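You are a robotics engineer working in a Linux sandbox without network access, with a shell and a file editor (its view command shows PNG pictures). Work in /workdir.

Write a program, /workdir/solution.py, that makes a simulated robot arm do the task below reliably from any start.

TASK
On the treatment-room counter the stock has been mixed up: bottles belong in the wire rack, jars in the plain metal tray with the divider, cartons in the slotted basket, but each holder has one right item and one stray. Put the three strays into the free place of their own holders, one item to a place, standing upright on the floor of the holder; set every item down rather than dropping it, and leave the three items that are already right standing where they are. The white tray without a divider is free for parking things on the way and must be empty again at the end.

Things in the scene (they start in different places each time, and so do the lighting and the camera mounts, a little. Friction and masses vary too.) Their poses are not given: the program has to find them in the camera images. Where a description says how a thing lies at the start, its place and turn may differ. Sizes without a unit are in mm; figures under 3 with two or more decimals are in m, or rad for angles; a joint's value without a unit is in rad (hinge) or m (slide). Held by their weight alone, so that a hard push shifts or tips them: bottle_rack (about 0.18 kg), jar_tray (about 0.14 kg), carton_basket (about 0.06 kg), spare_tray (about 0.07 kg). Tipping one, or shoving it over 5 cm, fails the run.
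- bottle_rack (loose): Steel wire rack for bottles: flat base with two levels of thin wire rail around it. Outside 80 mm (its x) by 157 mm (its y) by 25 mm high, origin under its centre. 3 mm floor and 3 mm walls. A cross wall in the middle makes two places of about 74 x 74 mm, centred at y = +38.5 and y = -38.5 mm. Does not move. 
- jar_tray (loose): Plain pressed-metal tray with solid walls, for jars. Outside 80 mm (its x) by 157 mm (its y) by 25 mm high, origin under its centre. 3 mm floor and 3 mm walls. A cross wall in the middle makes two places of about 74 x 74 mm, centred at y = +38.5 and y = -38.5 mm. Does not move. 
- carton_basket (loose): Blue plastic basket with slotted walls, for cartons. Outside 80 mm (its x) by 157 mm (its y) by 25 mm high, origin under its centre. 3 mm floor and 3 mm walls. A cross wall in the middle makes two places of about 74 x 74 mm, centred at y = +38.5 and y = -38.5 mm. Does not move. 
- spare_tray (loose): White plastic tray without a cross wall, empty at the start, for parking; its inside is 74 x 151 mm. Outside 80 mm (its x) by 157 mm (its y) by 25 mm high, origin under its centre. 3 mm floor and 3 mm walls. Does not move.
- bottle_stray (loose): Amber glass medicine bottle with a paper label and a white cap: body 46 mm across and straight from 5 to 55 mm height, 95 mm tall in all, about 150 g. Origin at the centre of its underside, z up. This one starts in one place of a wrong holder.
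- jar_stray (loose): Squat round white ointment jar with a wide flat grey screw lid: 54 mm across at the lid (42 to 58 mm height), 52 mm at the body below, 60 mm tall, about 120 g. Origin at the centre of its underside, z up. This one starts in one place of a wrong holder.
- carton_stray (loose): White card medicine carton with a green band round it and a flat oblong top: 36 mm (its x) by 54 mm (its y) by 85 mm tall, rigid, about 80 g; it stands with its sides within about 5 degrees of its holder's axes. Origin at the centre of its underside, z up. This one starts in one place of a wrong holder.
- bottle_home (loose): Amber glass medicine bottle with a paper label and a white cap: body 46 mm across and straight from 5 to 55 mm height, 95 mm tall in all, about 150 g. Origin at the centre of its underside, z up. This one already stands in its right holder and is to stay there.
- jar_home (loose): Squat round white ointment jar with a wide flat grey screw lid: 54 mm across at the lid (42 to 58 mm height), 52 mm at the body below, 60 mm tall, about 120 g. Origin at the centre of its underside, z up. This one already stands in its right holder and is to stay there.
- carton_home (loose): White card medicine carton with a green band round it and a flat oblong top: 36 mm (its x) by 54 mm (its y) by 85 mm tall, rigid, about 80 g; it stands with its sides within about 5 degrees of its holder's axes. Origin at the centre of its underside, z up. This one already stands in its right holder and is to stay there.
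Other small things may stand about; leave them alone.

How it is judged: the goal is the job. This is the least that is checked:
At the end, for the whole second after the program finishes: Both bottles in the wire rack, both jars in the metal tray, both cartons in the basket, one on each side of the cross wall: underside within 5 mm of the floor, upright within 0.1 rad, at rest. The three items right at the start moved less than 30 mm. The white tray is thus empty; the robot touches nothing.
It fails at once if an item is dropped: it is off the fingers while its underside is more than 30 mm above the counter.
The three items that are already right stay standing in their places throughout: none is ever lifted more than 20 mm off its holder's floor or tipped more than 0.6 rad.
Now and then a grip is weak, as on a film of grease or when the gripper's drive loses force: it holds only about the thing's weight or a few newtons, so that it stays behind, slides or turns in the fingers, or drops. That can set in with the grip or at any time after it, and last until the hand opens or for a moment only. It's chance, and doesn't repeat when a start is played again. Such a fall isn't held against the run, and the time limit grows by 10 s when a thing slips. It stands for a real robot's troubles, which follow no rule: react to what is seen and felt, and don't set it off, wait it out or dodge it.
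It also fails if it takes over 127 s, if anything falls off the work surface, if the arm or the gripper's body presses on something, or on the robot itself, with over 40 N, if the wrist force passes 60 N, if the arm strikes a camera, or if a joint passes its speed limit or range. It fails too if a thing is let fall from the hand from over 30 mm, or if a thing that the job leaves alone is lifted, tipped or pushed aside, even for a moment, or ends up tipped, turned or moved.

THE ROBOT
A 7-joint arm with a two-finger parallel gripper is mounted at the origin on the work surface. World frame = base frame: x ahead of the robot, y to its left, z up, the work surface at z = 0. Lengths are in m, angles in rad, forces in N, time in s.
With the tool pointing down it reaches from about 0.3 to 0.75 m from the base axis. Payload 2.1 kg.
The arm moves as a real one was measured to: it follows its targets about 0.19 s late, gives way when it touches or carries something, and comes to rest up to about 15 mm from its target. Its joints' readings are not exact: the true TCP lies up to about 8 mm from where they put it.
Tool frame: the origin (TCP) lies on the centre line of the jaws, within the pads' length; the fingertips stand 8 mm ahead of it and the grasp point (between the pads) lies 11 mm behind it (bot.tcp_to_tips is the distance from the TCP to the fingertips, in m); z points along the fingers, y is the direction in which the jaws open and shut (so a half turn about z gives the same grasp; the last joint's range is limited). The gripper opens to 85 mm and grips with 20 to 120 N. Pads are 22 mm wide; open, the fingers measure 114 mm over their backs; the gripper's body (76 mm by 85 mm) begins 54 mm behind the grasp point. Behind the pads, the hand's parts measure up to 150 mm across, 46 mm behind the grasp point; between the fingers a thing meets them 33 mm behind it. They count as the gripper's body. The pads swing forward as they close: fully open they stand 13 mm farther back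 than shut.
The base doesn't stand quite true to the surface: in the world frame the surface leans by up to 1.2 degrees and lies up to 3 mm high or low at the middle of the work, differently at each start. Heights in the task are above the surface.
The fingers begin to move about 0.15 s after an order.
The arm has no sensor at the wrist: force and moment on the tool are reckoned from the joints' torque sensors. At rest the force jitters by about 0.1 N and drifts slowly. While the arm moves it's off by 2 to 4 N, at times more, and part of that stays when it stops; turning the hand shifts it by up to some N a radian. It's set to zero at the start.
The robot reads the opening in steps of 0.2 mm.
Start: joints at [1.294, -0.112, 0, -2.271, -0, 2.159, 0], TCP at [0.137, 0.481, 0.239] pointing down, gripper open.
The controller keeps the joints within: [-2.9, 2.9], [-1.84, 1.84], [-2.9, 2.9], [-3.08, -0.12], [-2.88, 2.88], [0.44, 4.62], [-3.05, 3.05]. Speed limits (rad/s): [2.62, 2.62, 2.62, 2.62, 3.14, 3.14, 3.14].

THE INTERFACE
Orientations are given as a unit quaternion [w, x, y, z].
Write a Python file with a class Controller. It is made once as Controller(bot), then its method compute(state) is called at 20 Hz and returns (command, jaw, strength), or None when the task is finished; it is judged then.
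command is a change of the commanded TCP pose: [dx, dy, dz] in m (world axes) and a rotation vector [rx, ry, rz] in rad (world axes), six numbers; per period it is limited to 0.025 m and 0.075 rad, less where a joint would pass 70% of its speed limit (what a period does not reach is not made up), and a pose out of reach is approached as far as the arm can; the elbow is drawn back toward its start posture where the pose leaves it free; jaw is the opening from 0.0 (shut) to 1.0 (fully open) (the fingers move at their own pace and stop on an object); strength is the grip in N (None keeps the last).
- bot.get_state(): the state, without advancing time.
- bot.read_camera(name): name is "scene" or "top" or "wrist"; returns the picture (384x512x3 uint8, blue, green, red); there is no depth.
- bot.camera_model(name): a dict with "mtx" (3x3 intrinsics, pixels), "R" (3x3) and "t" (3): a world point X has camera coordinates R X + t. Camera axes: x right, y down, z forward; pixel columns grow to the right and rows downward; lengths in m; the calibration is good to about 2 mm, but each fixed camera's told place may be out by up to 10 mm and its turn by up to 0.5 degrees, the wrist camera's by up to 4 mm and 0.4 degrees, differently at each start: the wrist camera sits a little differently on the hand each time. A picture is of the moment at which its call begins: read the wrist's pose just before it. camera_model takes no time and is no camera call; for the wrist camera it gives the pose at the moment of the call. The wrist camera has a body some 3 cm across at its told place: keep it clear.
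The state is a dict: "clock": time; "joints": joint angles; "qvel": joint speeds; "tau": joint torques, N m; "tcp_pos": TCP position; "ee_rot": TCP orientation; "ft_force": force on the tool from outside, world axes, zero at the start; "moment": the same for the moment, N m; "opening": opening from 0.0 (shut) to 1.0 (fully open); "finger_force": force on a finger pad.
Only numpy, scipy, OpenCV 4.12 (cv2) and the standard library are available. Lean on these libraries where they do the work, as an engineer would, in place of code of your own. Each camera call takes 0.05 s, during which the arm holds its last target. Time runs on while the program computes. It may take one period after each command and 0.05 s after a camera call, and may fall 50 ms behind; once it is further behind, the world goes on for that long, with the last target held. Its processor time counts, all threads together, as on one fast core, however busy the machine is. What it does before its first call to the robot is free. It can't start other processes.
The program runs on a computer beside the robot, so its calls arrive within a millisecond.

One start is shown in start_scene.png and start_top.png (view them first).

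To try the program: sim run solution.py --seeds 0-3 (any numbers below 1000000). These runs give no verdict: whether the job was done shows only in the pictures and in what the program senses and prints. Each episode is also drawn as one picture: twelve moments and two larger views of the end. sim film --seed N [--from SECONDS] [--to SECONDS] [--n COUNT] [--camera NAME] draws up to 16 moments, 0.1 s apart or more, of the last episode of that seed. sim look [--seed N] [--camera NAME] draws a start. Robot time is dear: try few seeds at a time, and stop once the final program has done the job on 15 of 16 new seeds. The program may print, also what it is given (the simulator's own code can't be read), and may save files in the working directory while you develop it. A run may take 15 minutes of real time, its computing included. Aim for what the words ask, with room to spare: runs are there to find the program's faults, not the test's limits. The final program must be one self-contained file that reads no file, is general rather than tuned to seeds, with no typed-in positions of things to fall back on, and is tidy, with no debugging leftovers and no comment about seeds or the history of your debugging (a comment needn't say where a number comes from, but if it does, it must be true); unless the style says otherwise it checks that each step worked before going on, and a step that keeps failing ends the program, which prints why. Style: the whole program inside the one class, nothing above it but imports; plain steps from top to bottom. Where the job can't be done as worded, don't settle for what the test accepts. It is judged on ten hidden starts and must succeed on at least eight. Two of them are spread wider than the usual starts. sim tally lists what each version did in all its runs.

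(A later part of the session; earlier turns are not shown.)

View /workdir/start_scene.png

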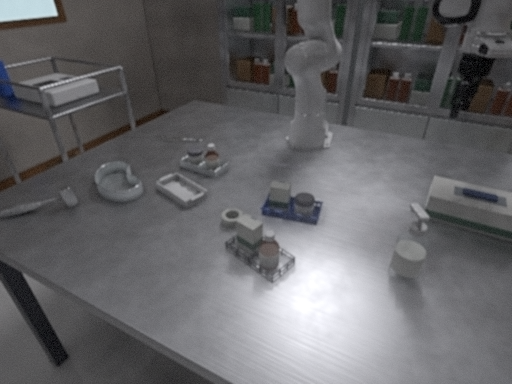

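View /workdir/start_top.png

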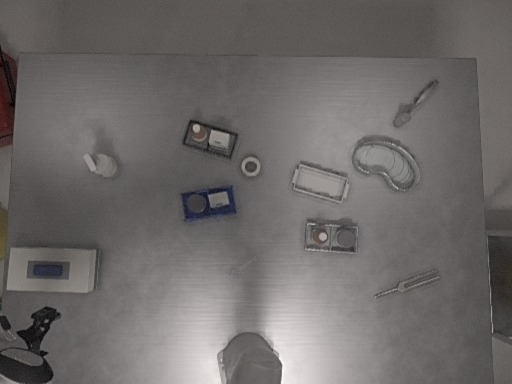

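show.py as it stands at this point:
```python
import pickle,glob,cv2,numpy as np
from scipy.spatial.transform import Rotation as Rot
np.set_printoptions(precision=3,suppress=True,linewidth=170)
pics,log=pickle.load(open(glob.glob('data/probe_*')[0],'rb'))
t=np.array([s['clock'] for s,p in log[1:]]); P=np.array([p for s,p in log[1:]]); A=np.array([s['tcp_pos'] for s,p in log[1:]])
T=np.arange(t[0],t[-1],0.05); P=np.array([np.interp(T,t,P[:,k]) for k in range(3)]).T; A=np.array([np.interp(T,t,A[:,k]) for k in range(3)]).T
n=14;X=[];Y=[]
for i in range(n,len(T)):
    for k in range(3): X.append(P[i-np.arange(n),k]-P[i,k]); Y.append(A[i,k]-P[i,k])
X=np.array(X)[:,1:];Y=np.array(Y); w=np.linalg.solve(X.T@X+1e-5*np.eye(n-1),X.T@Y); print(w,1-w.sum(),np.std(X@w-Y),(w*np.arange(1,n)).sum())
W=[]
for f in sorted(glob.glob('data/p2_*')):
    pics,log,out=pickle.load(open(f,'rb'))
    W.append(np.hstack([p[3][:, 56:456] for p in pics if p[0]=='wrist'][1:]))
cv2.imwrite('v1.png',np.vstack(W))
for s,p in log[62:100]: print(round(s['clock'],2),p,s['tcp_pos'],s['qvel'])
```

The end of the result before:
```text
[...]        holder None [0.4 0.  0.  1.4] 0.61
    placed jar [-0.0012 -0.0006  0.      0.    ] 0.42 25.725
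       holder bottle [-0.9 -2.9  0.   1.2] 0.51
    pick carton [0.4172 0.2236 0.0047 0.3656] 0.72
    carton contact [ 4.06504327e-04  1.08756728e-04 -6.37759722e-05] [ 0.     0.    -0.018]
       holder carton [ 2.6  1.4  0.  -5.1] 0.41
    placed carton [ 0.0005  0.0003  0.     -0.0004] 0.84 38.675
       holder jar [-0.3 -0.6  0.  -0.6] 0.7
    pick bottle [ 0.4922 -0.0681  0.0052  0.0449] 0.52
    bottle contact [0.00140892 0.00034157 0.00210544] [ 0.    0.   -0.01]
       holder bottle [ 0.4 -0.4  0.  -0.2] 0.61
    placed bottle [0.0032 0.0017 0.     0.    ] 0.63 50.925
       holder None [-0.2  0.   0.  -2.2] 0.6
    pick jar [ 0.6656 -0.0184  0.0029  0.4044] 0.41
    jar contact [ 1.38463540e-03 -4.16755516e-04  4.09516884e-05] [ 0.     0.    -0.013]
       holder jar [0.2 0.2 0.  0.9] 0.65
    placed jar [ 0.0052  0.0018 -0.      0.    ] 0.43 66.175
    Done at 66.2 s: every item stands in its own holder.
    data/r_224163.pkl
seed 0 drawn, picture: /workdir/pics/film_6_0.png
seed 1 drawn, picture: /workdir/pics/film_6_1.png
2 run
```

View /workdir/pics/film_6_0.png

```bash
cd /workdir; cat > show.py <<'E'
import pickle,sys,cv2,numpy as np
np.set_printoptions(precision=1,suppress=True,linewidth=170)
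pics,log=pickle.load(open(sys.argv[1],'rb'))
t0,t1=float(sys.argv[2]),float(sys.argv[3])
W=[p for p in pics if t0<=p[1]['clock']<=t1 and (p[0]=='wrist' or len(sys.argv)>4)]
ims=[]
for p in W[:20]:
    im=p[3][:,56:456].copy(); cv2.putText(im,'%.1f'%p[1]['clock'],(5,20),0,.6,(0,255,255),2); ims.append(im)
while len(ims)%4: ims.append(ims[0]*0)
cv2.imwrite('v1.png',np.vstack([np.hstack(ims[i:i+4]) for i in range(0,len(ims),4)]))
E
cat > lg.py <<'E'
import pickle,sys,numpy as np
np.set_printoptions(precision=1,suppress=True,linewidth=170)
pics,log=pickle.load(open(sys.argv[1],'rb'))
t0,t1=float(sys.argv[2]),float(sys.argv[3])
for st,p,r in [l for l in log if t0<=l[0]['clock']<=t1][::int(sys.argv[4])]:
    print('%.2f'%st['clock'],p*1000,(st['tcp_pos']-p)*1000,st['ft_force'],'%.1f %.1f'%(st['opening']*85,st['finger_force']),r and round(r[1],2))
E
python3 show.py data/r_224164.pkl 13 54; python3 lg.py data/r_224164.pkl 13 25 2
```

View /workdir/v1.png

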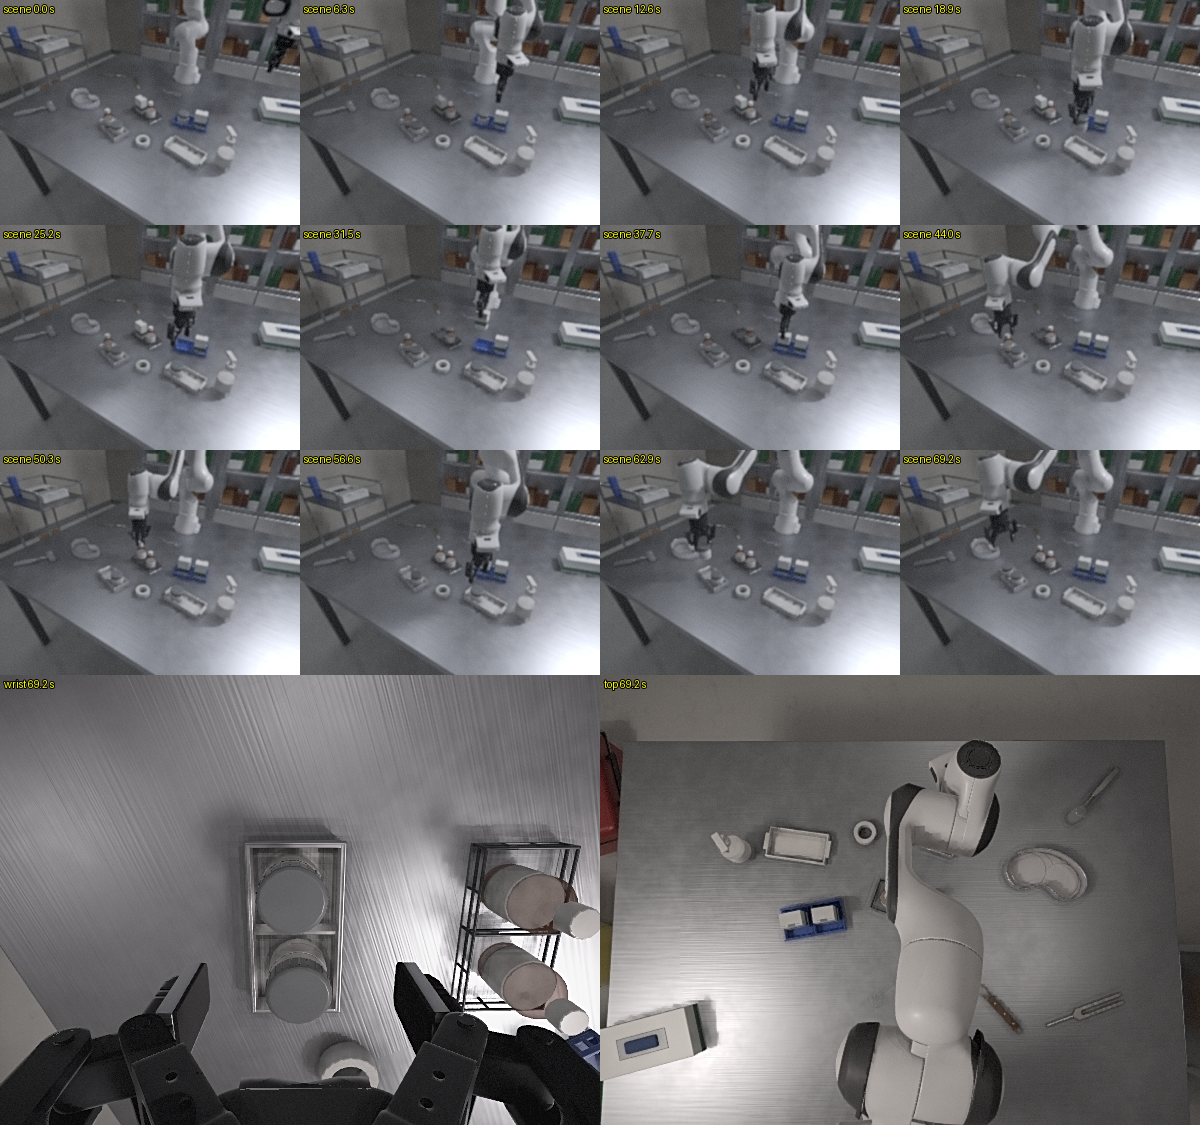

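```text
13.01 [469.2 173.3 178.5] [  5.6 -20.    0.4] [-0.9 -0.   0. ] 85.0 0.0 1.0
13.11 [469.2 173.3 178.5] [ -3.5 -11.4   0.9] [-3.2 -0.1 -1. ] 85.0 0.0 1.0
13.21 [469.2 173.3 178.5] [-7.5 -7.1  1.2] [-2.4 -1.5 -1.3] 85.0 0.0 1.0
13.31 [469.2 173.3 178.5] [-7.8 -6.   1.3] [-3.5 -2.8 -1.7] 85.0 0.0 1.0
13.46 [469.2 173.3 175.2] [-7.4 -5.8  4.8] [-5.5 -1.  -1.1] 85.0 0.0 0.92
13.56 [469.1 173.2 166.9] [-7.2 -5.7 13.1] [-5.3 -0.9 -1. ] 85.0 0.0 0.92
13.66 [469.  173.1 156. ] [-6.4 -5.4 23.1] [-4.4 -2.  -0.7] 78.0 0.0 0.92
13.76 [469.  173.1 145.2] [-5.  -4.4 29.9] [-3.   0.3 -0.3] 78.0 0.0 0.92
13.86 [468.9 173.  136.9] [-3.2 -3.  30. ] [-3.5  0.9  3.2] 78.0 0.0 0.92
13.96 [468.9 173.  133.5] [-1.9 -1.7 22.3] [-4.9  1.4  2.3] 78.0 0.0 0.92
14.06 [468.9 173.  133.5] [-1.2 -0.9 10.9] [-4.8  1.9  0.4] 78.0 0.0 0.92
14.16 [468.9 173.  133.5] [-1.3 -0.6  2.5] [-3.1  0.2  0.7] 78.0 0.0 0.92
14.26 [468.9 173.  133.5] [-1.3 -0.5 -1.1] [-4.1  1.1  0.9] 78.0 0.0 0.92
14.36 [468.9 173.  130.4] [-0.7 -0.2  2.1] [-3.6  0.3  0.3] 78.0 0.0 0.92
14.46 [468.9 173.  122.1] [ 0.3  0.3 11.3] [-3.7 -1.3 -0.5] 78.0 0.0 0.92
14.56 [468.9 173.  110.1] [ 1.2  0.8 23.1] [-5.5 -1.3 -0.8] 78.0 0.0 0.92
14.66 [468.9 173.   96.2] [ 2.6  1.5 34.1] [-3.   0.9 -0.1] 78.0 0.0 0.92
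14.76 [468.9 173.   81.8] [ 3.3  2.1 40.4] [-2.7  0.1  0.3] 78.0 0.0 0.92
14.86 [468.9 173.   68.6] [ 2.9  2.2 40.7] [-3.4  0.   2.5] 78.0 0.0 0.92
14.96 [468.9 173.   58.3] [ 1.7  2.1 35.6] [-3.8  1.4  1.2] 78.0 0.0 0.92
15.06 [468.9 173.   52.4] [ 0.4  1.8 26.2] [-3.8 -0.2  0.4] 78.0 0.0 0.92
15.16 [468.9 173.   51.5] [-0.4  1.6 14. ] [-3.4 -1.5 -0.5] 78.0 0.0 0.92
15.26 [468.9 173.   51.5] [-0.9  1.2  4.8] [-3.5 -0.1 -0.1] 78.0 0.0 0.92
15.36 [468.9 173.   51.5] [-1.1  0.7  0.5] [-3.4  0.2 -0.6] 78.0 0.0 0.92
15.46 [468.9 173.   51.5] [-0.5  0.5 -0. ] [-4.5  0.6  0.3] 78.0 0.0 0.0
15.56 [468.9 173.   51.5] [0.2 0.4 0.2] [-4.2 -1.  -0.6] 78.0 0.0 0.0
15.66 [468.9 173.   51.5] [0.5 0.4 0.2] [-2.1  0.3 -1.1] 72.4 0.0 0.0
15.76 [468.9 173.   51.5] [0.5 0.4 0.2] [-2.   1.2 -0.8] 58.1 0.0 0.0
15.86 [468.9 173.   51.5] [1.6 0.8 1.7] [-5.9  0.2 -0.6] 51.7 52.3 0.0
16.01 [468.9 173.   55.1] [ 1.5  0.6 -2.1] [-4.9  2.  -1.6] 51.7 52.3 0.0
16.11 [468.9 173.   64.7] [  1.5   0.5 -11.7] [-5.   1.8 -1.9] 51.7 52.3 0.0
16.21 [468.9 173.   78.7] [  1.5   0.5 -25.6] [-5.1  1.7 -2.2] 51.7 52.3 0.0
16.31 [468.9 173.   95.5] [  2.6   0.8 -40.4] [-5.9 -0.1 -3.3] 51.7 52.3 0.0
16.41 [468.9 173.  113.6] [  4.3   1.3 -51.1] [-1.6  1.3 -6.2] 51.7 52.3 0.0
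16.51 [468.9 173.  131.2] [  5.1   1.3 -55.4] [-1.9  1.1 -5.2] 51.7 52.3 0.0
16.61 [468.9 173.  146.8] [  5.6   1.1 -52.7] [-3.1  1.1 -4.6] 51.7 52.3 0.0
16.71 [468.9 173.  158.8] [  5.6   0.6 -44.3] [-2.4  1.8 -4.5] 51.7 52.3 0.0
16.81 [468.9 173.  165.6] [  4.6  -0.2 -31.8] [-2.5  0.5 -3.1] 51.7 52.3 0.0
16.91 [469.8 173.2 166.5] [  2.   -1.4 -17.1] [-3.1 -0.9 -3.9] 51.7 52.3 0.0
17.06 [476.5 174.9 166.6] [-7.3 -4.3 -3.9] [-2.   2.1 -2.2] 51.7 52.3 0.0
17.16 [488.8 178.  166.7] [-20.2  -7.7  -2.1] [-3.   0.6 -3.6] 51.7 52.3 0.0
17.26 [505.4 182.2 166.8] [-35.6 -11.6  -1.7] [-4.1 -1.  -4.8] 51.7 52.3 0.0
17.36 [525.2 187.2 166.9] [-49.2 -14.9   0.1] [-6.  -0.6 -3.1] 51.7 52.3 0.0
17.46 [546.7 192.7 167.1] [-58.7 -17.    2.5] [-6.  -1.5 -2.2] 51.7 52.3 0.0
17.56 [568.9 198.3 167.2] [-64.1 -17.9   4.4] [-6.2 -0.5 -4.3] 51.7 52.3 0.0
17.66 [590.4 203.8 167.4] [-65.8 -18.    5.1] [-6.6 -0.4 -0.7] 51.7 52.3 0.0
17.76 [610.1 208.8 167.5] [-64.1 -17.3   4.3] [-3.6  0.7 -1.6] 51.7 52.3 0.0
17.86 [626.8 213.  167.6] [-59.1 -15.7   2.3] [-3.6 -0.3 -2.7] 51.7 52.3 0.0
17.96 [639.1 216.1 167.7] [-50.8 -13.4  -0.3] [-3.7 -0.6 -1. ] 51.7 52.3 0.0
18.06 [645.8 217.8 167.8] [-39.3 -10.2  -2.9] [-3.7  1.3 -1.5] 51.7 52.3 0.0
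18.16 [646.7 218.  167.8] [-25.2  -6.3  -5.1] [-2.5  1.2 -3.1] 51.7 52.3 0.0
18.26 [646.7 218.  167.8] [-14.8  -3.2  -6.7] [-2.4 -0.2 -1.2] 51.7 52.3 0.0
18.36 [646.7 218.  167.8] [-9.4 -1.1 -7.3] [-3.3 -1.1 -1.7] 51.7 52.3 0.0
18.46 [646.7 218.  167.8] [-7.3  0.2 -6.4] [-1.4 -0.9 -0.8] 51.7 52.3 0.0
18.56 [646.7 218.  167.8] [-6.4  0.8 -4.4] [-2.9 -0.2 -2.2] 51.7 52.3 0.0
18.66 [646.7 218.  167.8] [-5.3  1.1 -2.3] [-2.9  1.2 -4.1] 51.7 52.3 0.0
18.76 [646.7 218.  167.8] [-4.3  1.1 -0.5] [-2.9  0.8 -3.9] 51.7 52.3 0.0
18.86 [646.7 218.  167.8] [-3.3  1.   0.9] [-1.6 -0.3 -3.3] 51.7 52.3 0.0
18.96 [646.7 218.  167.8] [-2.7  0.8  1.9] [ 0.1 -1.5 -3.6] 51.7 52.3 0.0
19.11 [646.7 218.  164.3] [-1.9  0.6  5.9] [-0.5  0.1 -3. ] 51.7 52.3 0.0
19.21 [646.7 218.  155.3] [-1.7  0.6 14.5] [-1.1  1.3 -2.9] 51.7 52.3 0.0
19.31 [646.7 218.  142.5] [-2.   0.4 25.2] [-3.2  0.8 -2.4] 51.7 52.3 0.0
19.41 [646.7 218.  127.8] [-3.3 -0.  34.4] [0.4 1.5 0.4] 51.7 52.4 0.0
19.51 [646.7 218.  113.1] [-4.4 -0.5 39.7] [-0.9  0.8  0.1] 51.7 52.4 0.0
19.61 [646.7 218.  100.3] [-3.1 -0.1 39.4] [-0.6  1.7  1.4] 51.7 52.4 0.0
19.71 [646.7 218.   91.2] [-1.3  0.5 32.9] [-0.8  0.9 -0.6] 51.7 52.4 0.0
19.81 [646.7 218.   87.8] [ 0.1  0.8 20.7] [-2.  -0.3 -1.3] 51.7 52.4 0.0
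19.91 [646.7 218.   87.8] [0.8 1.  8. ] [-0.1  0.4  0.6] 51.7 52.4 0.0
20.01 [646.7 218.   87.8] [1.3 1.1 0.6] [-1.4  1.6 -1.6] 51.7 52.4 0.0
20.11 [646.7 218.   87.8] [ 1.8  1.3 -1.2] [-1.8  1.5  0. ] 51.7 52.3 0.0
20.21 [646.7 218.   87.8] [ 3.   1.7 -0.8] [-2.2  0.6 -1.3] 51.7 52.3 0.0
20.31 [646.7 218.   87.8] [ 3.8  1.9 -0.6] [-2.4 -0.3 -1.7] 51.7 52.3 0.0
20.41 [646.7 218.   87.8] [ 4.   2.  -0.7] [-2.2 -1.1 -1.6] 51.7 52.3 0.0
20.51 [646.7 218.   87.8] [ 3.9  2.  -1.2] [-0.2 -0.6 -2. ] 51.7 52.3 0.0
20.61 [646.7 218.   87.8] [ 3.5  1.8 -1.8] [-0.2  0.5 -1.5] 51.7 52.3 0.0
20.71 [646.7 218.   87.8] [ 2.9  1.6 -2.4] [ 0.1  1.3 -2. ] 51.7 52.3 0.0
20.81 [646.7 218.   87.8] [ 2.2  1.4 -2.5] [-1.4  1.  -0.4] 51.7 52.3 0.0
20.91 [646.7 218.   87.8] [ 1.5  1.1 -2. ] [-1.6  0.8 -2.7] 51.7 52.3 0.0
21.01 [646.7 218.   87.8] [ 1.   0.9 -1.3] [-0.8  1.7 -1.9] 51.7 52.3 0.0
21.11 [646.7 218.   85.3] [0.5 0.6 2.1] [-1.   0.9 -2.1] 51.7 52.3 0.0
21.26 [646.7 218.   80.3] [-0.1  0.3  7.9] [-0.6  1.4 -0.9] 51.7 52.3 0.0
21.36 [646.7 218.   75.3] [-0.5  0.  12.2] [-0.7  1.5  1.1] 51.7 52.3 0.0
21.46 [646.7 218.   70.3] [-1.6 -0.4 14.9] [-1.3  3.1 -2.5] 51.7 52.3 0.0
21.56 [646.7 218.   65.3] [-3.3 -1.1 17. ] [ 0.6  0.6 -3.4] 51.7 52.3 0.0
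21.66 [646.7 218.   61.8] [-4.7 -1.6 17.2] [-0.7  2.4 -2. ] 51.7 52.3 0.0
21.76 [646.7 218.   59.8] [-5.2 -1.8 15.4] [0.5 2.8 0.3] 51.7 52.3 0.0
21.86 [646.7 218.   57.8] [-5.2 -1.9 13.3] [-1.5 -0.9 -0.2] 51.7 52.3 0.0
21.96 [646.7 218.   55.8] [-5.3 -1.9 11.8] [-2.3  1.9 -1.5] 51.7 52.3 0.0
22.06 [646.7 218.   53.8] [-5.3 -1.9 11.1] [-1.9  0.9  0.4] 51.7 52.3 0.0
22.16 [646.7 218.   51.8] [-5.2 -1.9 11.1] [-1.4  0.  -0.6] 51.7 52.3 0.0
22.26 [646.7 218.   49.8] [-4.8 -1.8 11.4] [-2.4  0.9 -0.5] 51.7 52.3 0.0
22.36 [646.7 218.   47.8] [-3.9 -1.5 11.8] [-1.8  1.7  0.9] 51.7 52.3 0.0
22.46 [646.7 218.   45.8] [-2.9 -1.1 11.9] [-1.3  0.9  0.5] 51.7 52.3 0.0
22.56 [646.7 218.   43.8] [-1.8 -0.8 11.8] [-1.  -1.1 -1.3] 51.7 52.3 0.0
22.66 [646.7 218.   41.8] [-0.7 -0.5 12. ] [-3.6 -1.   1.1] 51.7 52.5 0.0
22.76 [646.7 218.   39.8] [ 0.5 -0.1 14.1] [-2.1  0.5  0.7] 51.7 52.6 0.0
22.86 [646.7 218.   37.8] [ 1.2  0.1 16. ] [-2.8  1.5  3. ] 51.7 52.7 0.0
22.96 [646.7 218.   35.8] [ 1.4  0.2 18. ] [-3.1  0.8  4.3] 51.7 52.9 0.0
23.06 [646.7 218.   53.7] [ 1.4  0.2 -0. ] [-3.5 -0.1  5.9] 51.7 53.0 0.92
23.16 [646.7 218.   53.7] [2.  0.4 0.6] [-3.   0.9 -2.4] 51.7 52.3 0.92
23.26 [646.7 218.   53.7] [3.4 0.9 1.8] [-4.   1.7 -0.5] 57.7 0.0 0.92
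23.36 [646.7 218.   53.7] [4.9 1.4 3.3] [-2.6  0.2 -1.8] 71.8 0.0 0.92
23.46 [646.7 218.   53.7] [5.7 1.7 4.1] [-2.6  1.  -0.7] 78.0 0.0 0.92
23.56 [646.7 218.   54.7] [5.9 1.7 3.3] [-2.4  0.6 -1.1] 78.0 0.0 0.92
23.71 [646.7 218.   61.4] [ 5.9  1.7 -3.4] [-2.8 -0.  -1.2] 78.0 0.0 0.92
23.81 [646.7 218.   73.4] [  6.    1.7 -15.4] [-2.7  0.2 -1.5] 78.0 0.0 0.92
23.91 [646.7 218.   89.3] [  7.2   2.2 -29.6] [-3.   1.4 -3.3] 78.0 0.0 0.92
24.01 [646.7 218.  107.3] [  8.4   2.6 -41.9] [-1.  -0.1 -3.7] 78.0 0.0 0.92
24.11 [646.7 218.  126.2] [  8.5   2.6 -48.8] [-2.5  1.  -2.3] 78.0 0.0 0.92
24.21 [646.7 218.  144.3] [  8.    2.5 -49.1] [ 0.   1.7 -3.4] 78.0 0.0 0.92
24.31 [646.7 218.  160.1] [  6.8   2.1 -43.9] [-0.6 -0.6 -1.3] 78.0 0.0 0.92
24.41 [646.7 218.  172.1] [  4.9   1.4 -34.7] [-1.6 -0.1 -2.1] 78.0 0.0 0.92
24.51 [646.7 218.  178.9] [  2.6   0.7 -22.5] [-0.6  2.7 -1.4] 78.0 0.0 0.92
24.61 [646.7 218.  179.8] [ 0.4 -0.  -8.6] [-0.7  1.1 -1.9] 78.0 0.0 0.92
24.71 [646.7 218.  179.8] [-1.2 -0.6  0.6] [-1.8  0.5 -2. ] 78.0 0.0 0.92
24.81 [646.7 218.  179.8] [-2.2 -0.9  3.9] [-1.2  1.9 -1.6] 78.0 0.0 0.92
24.91 [646.2 217.2 179.8] [-2.4 -0.3  3.7] [-1.8  1.2 -1.6] 78.0 0.0 0.92
```

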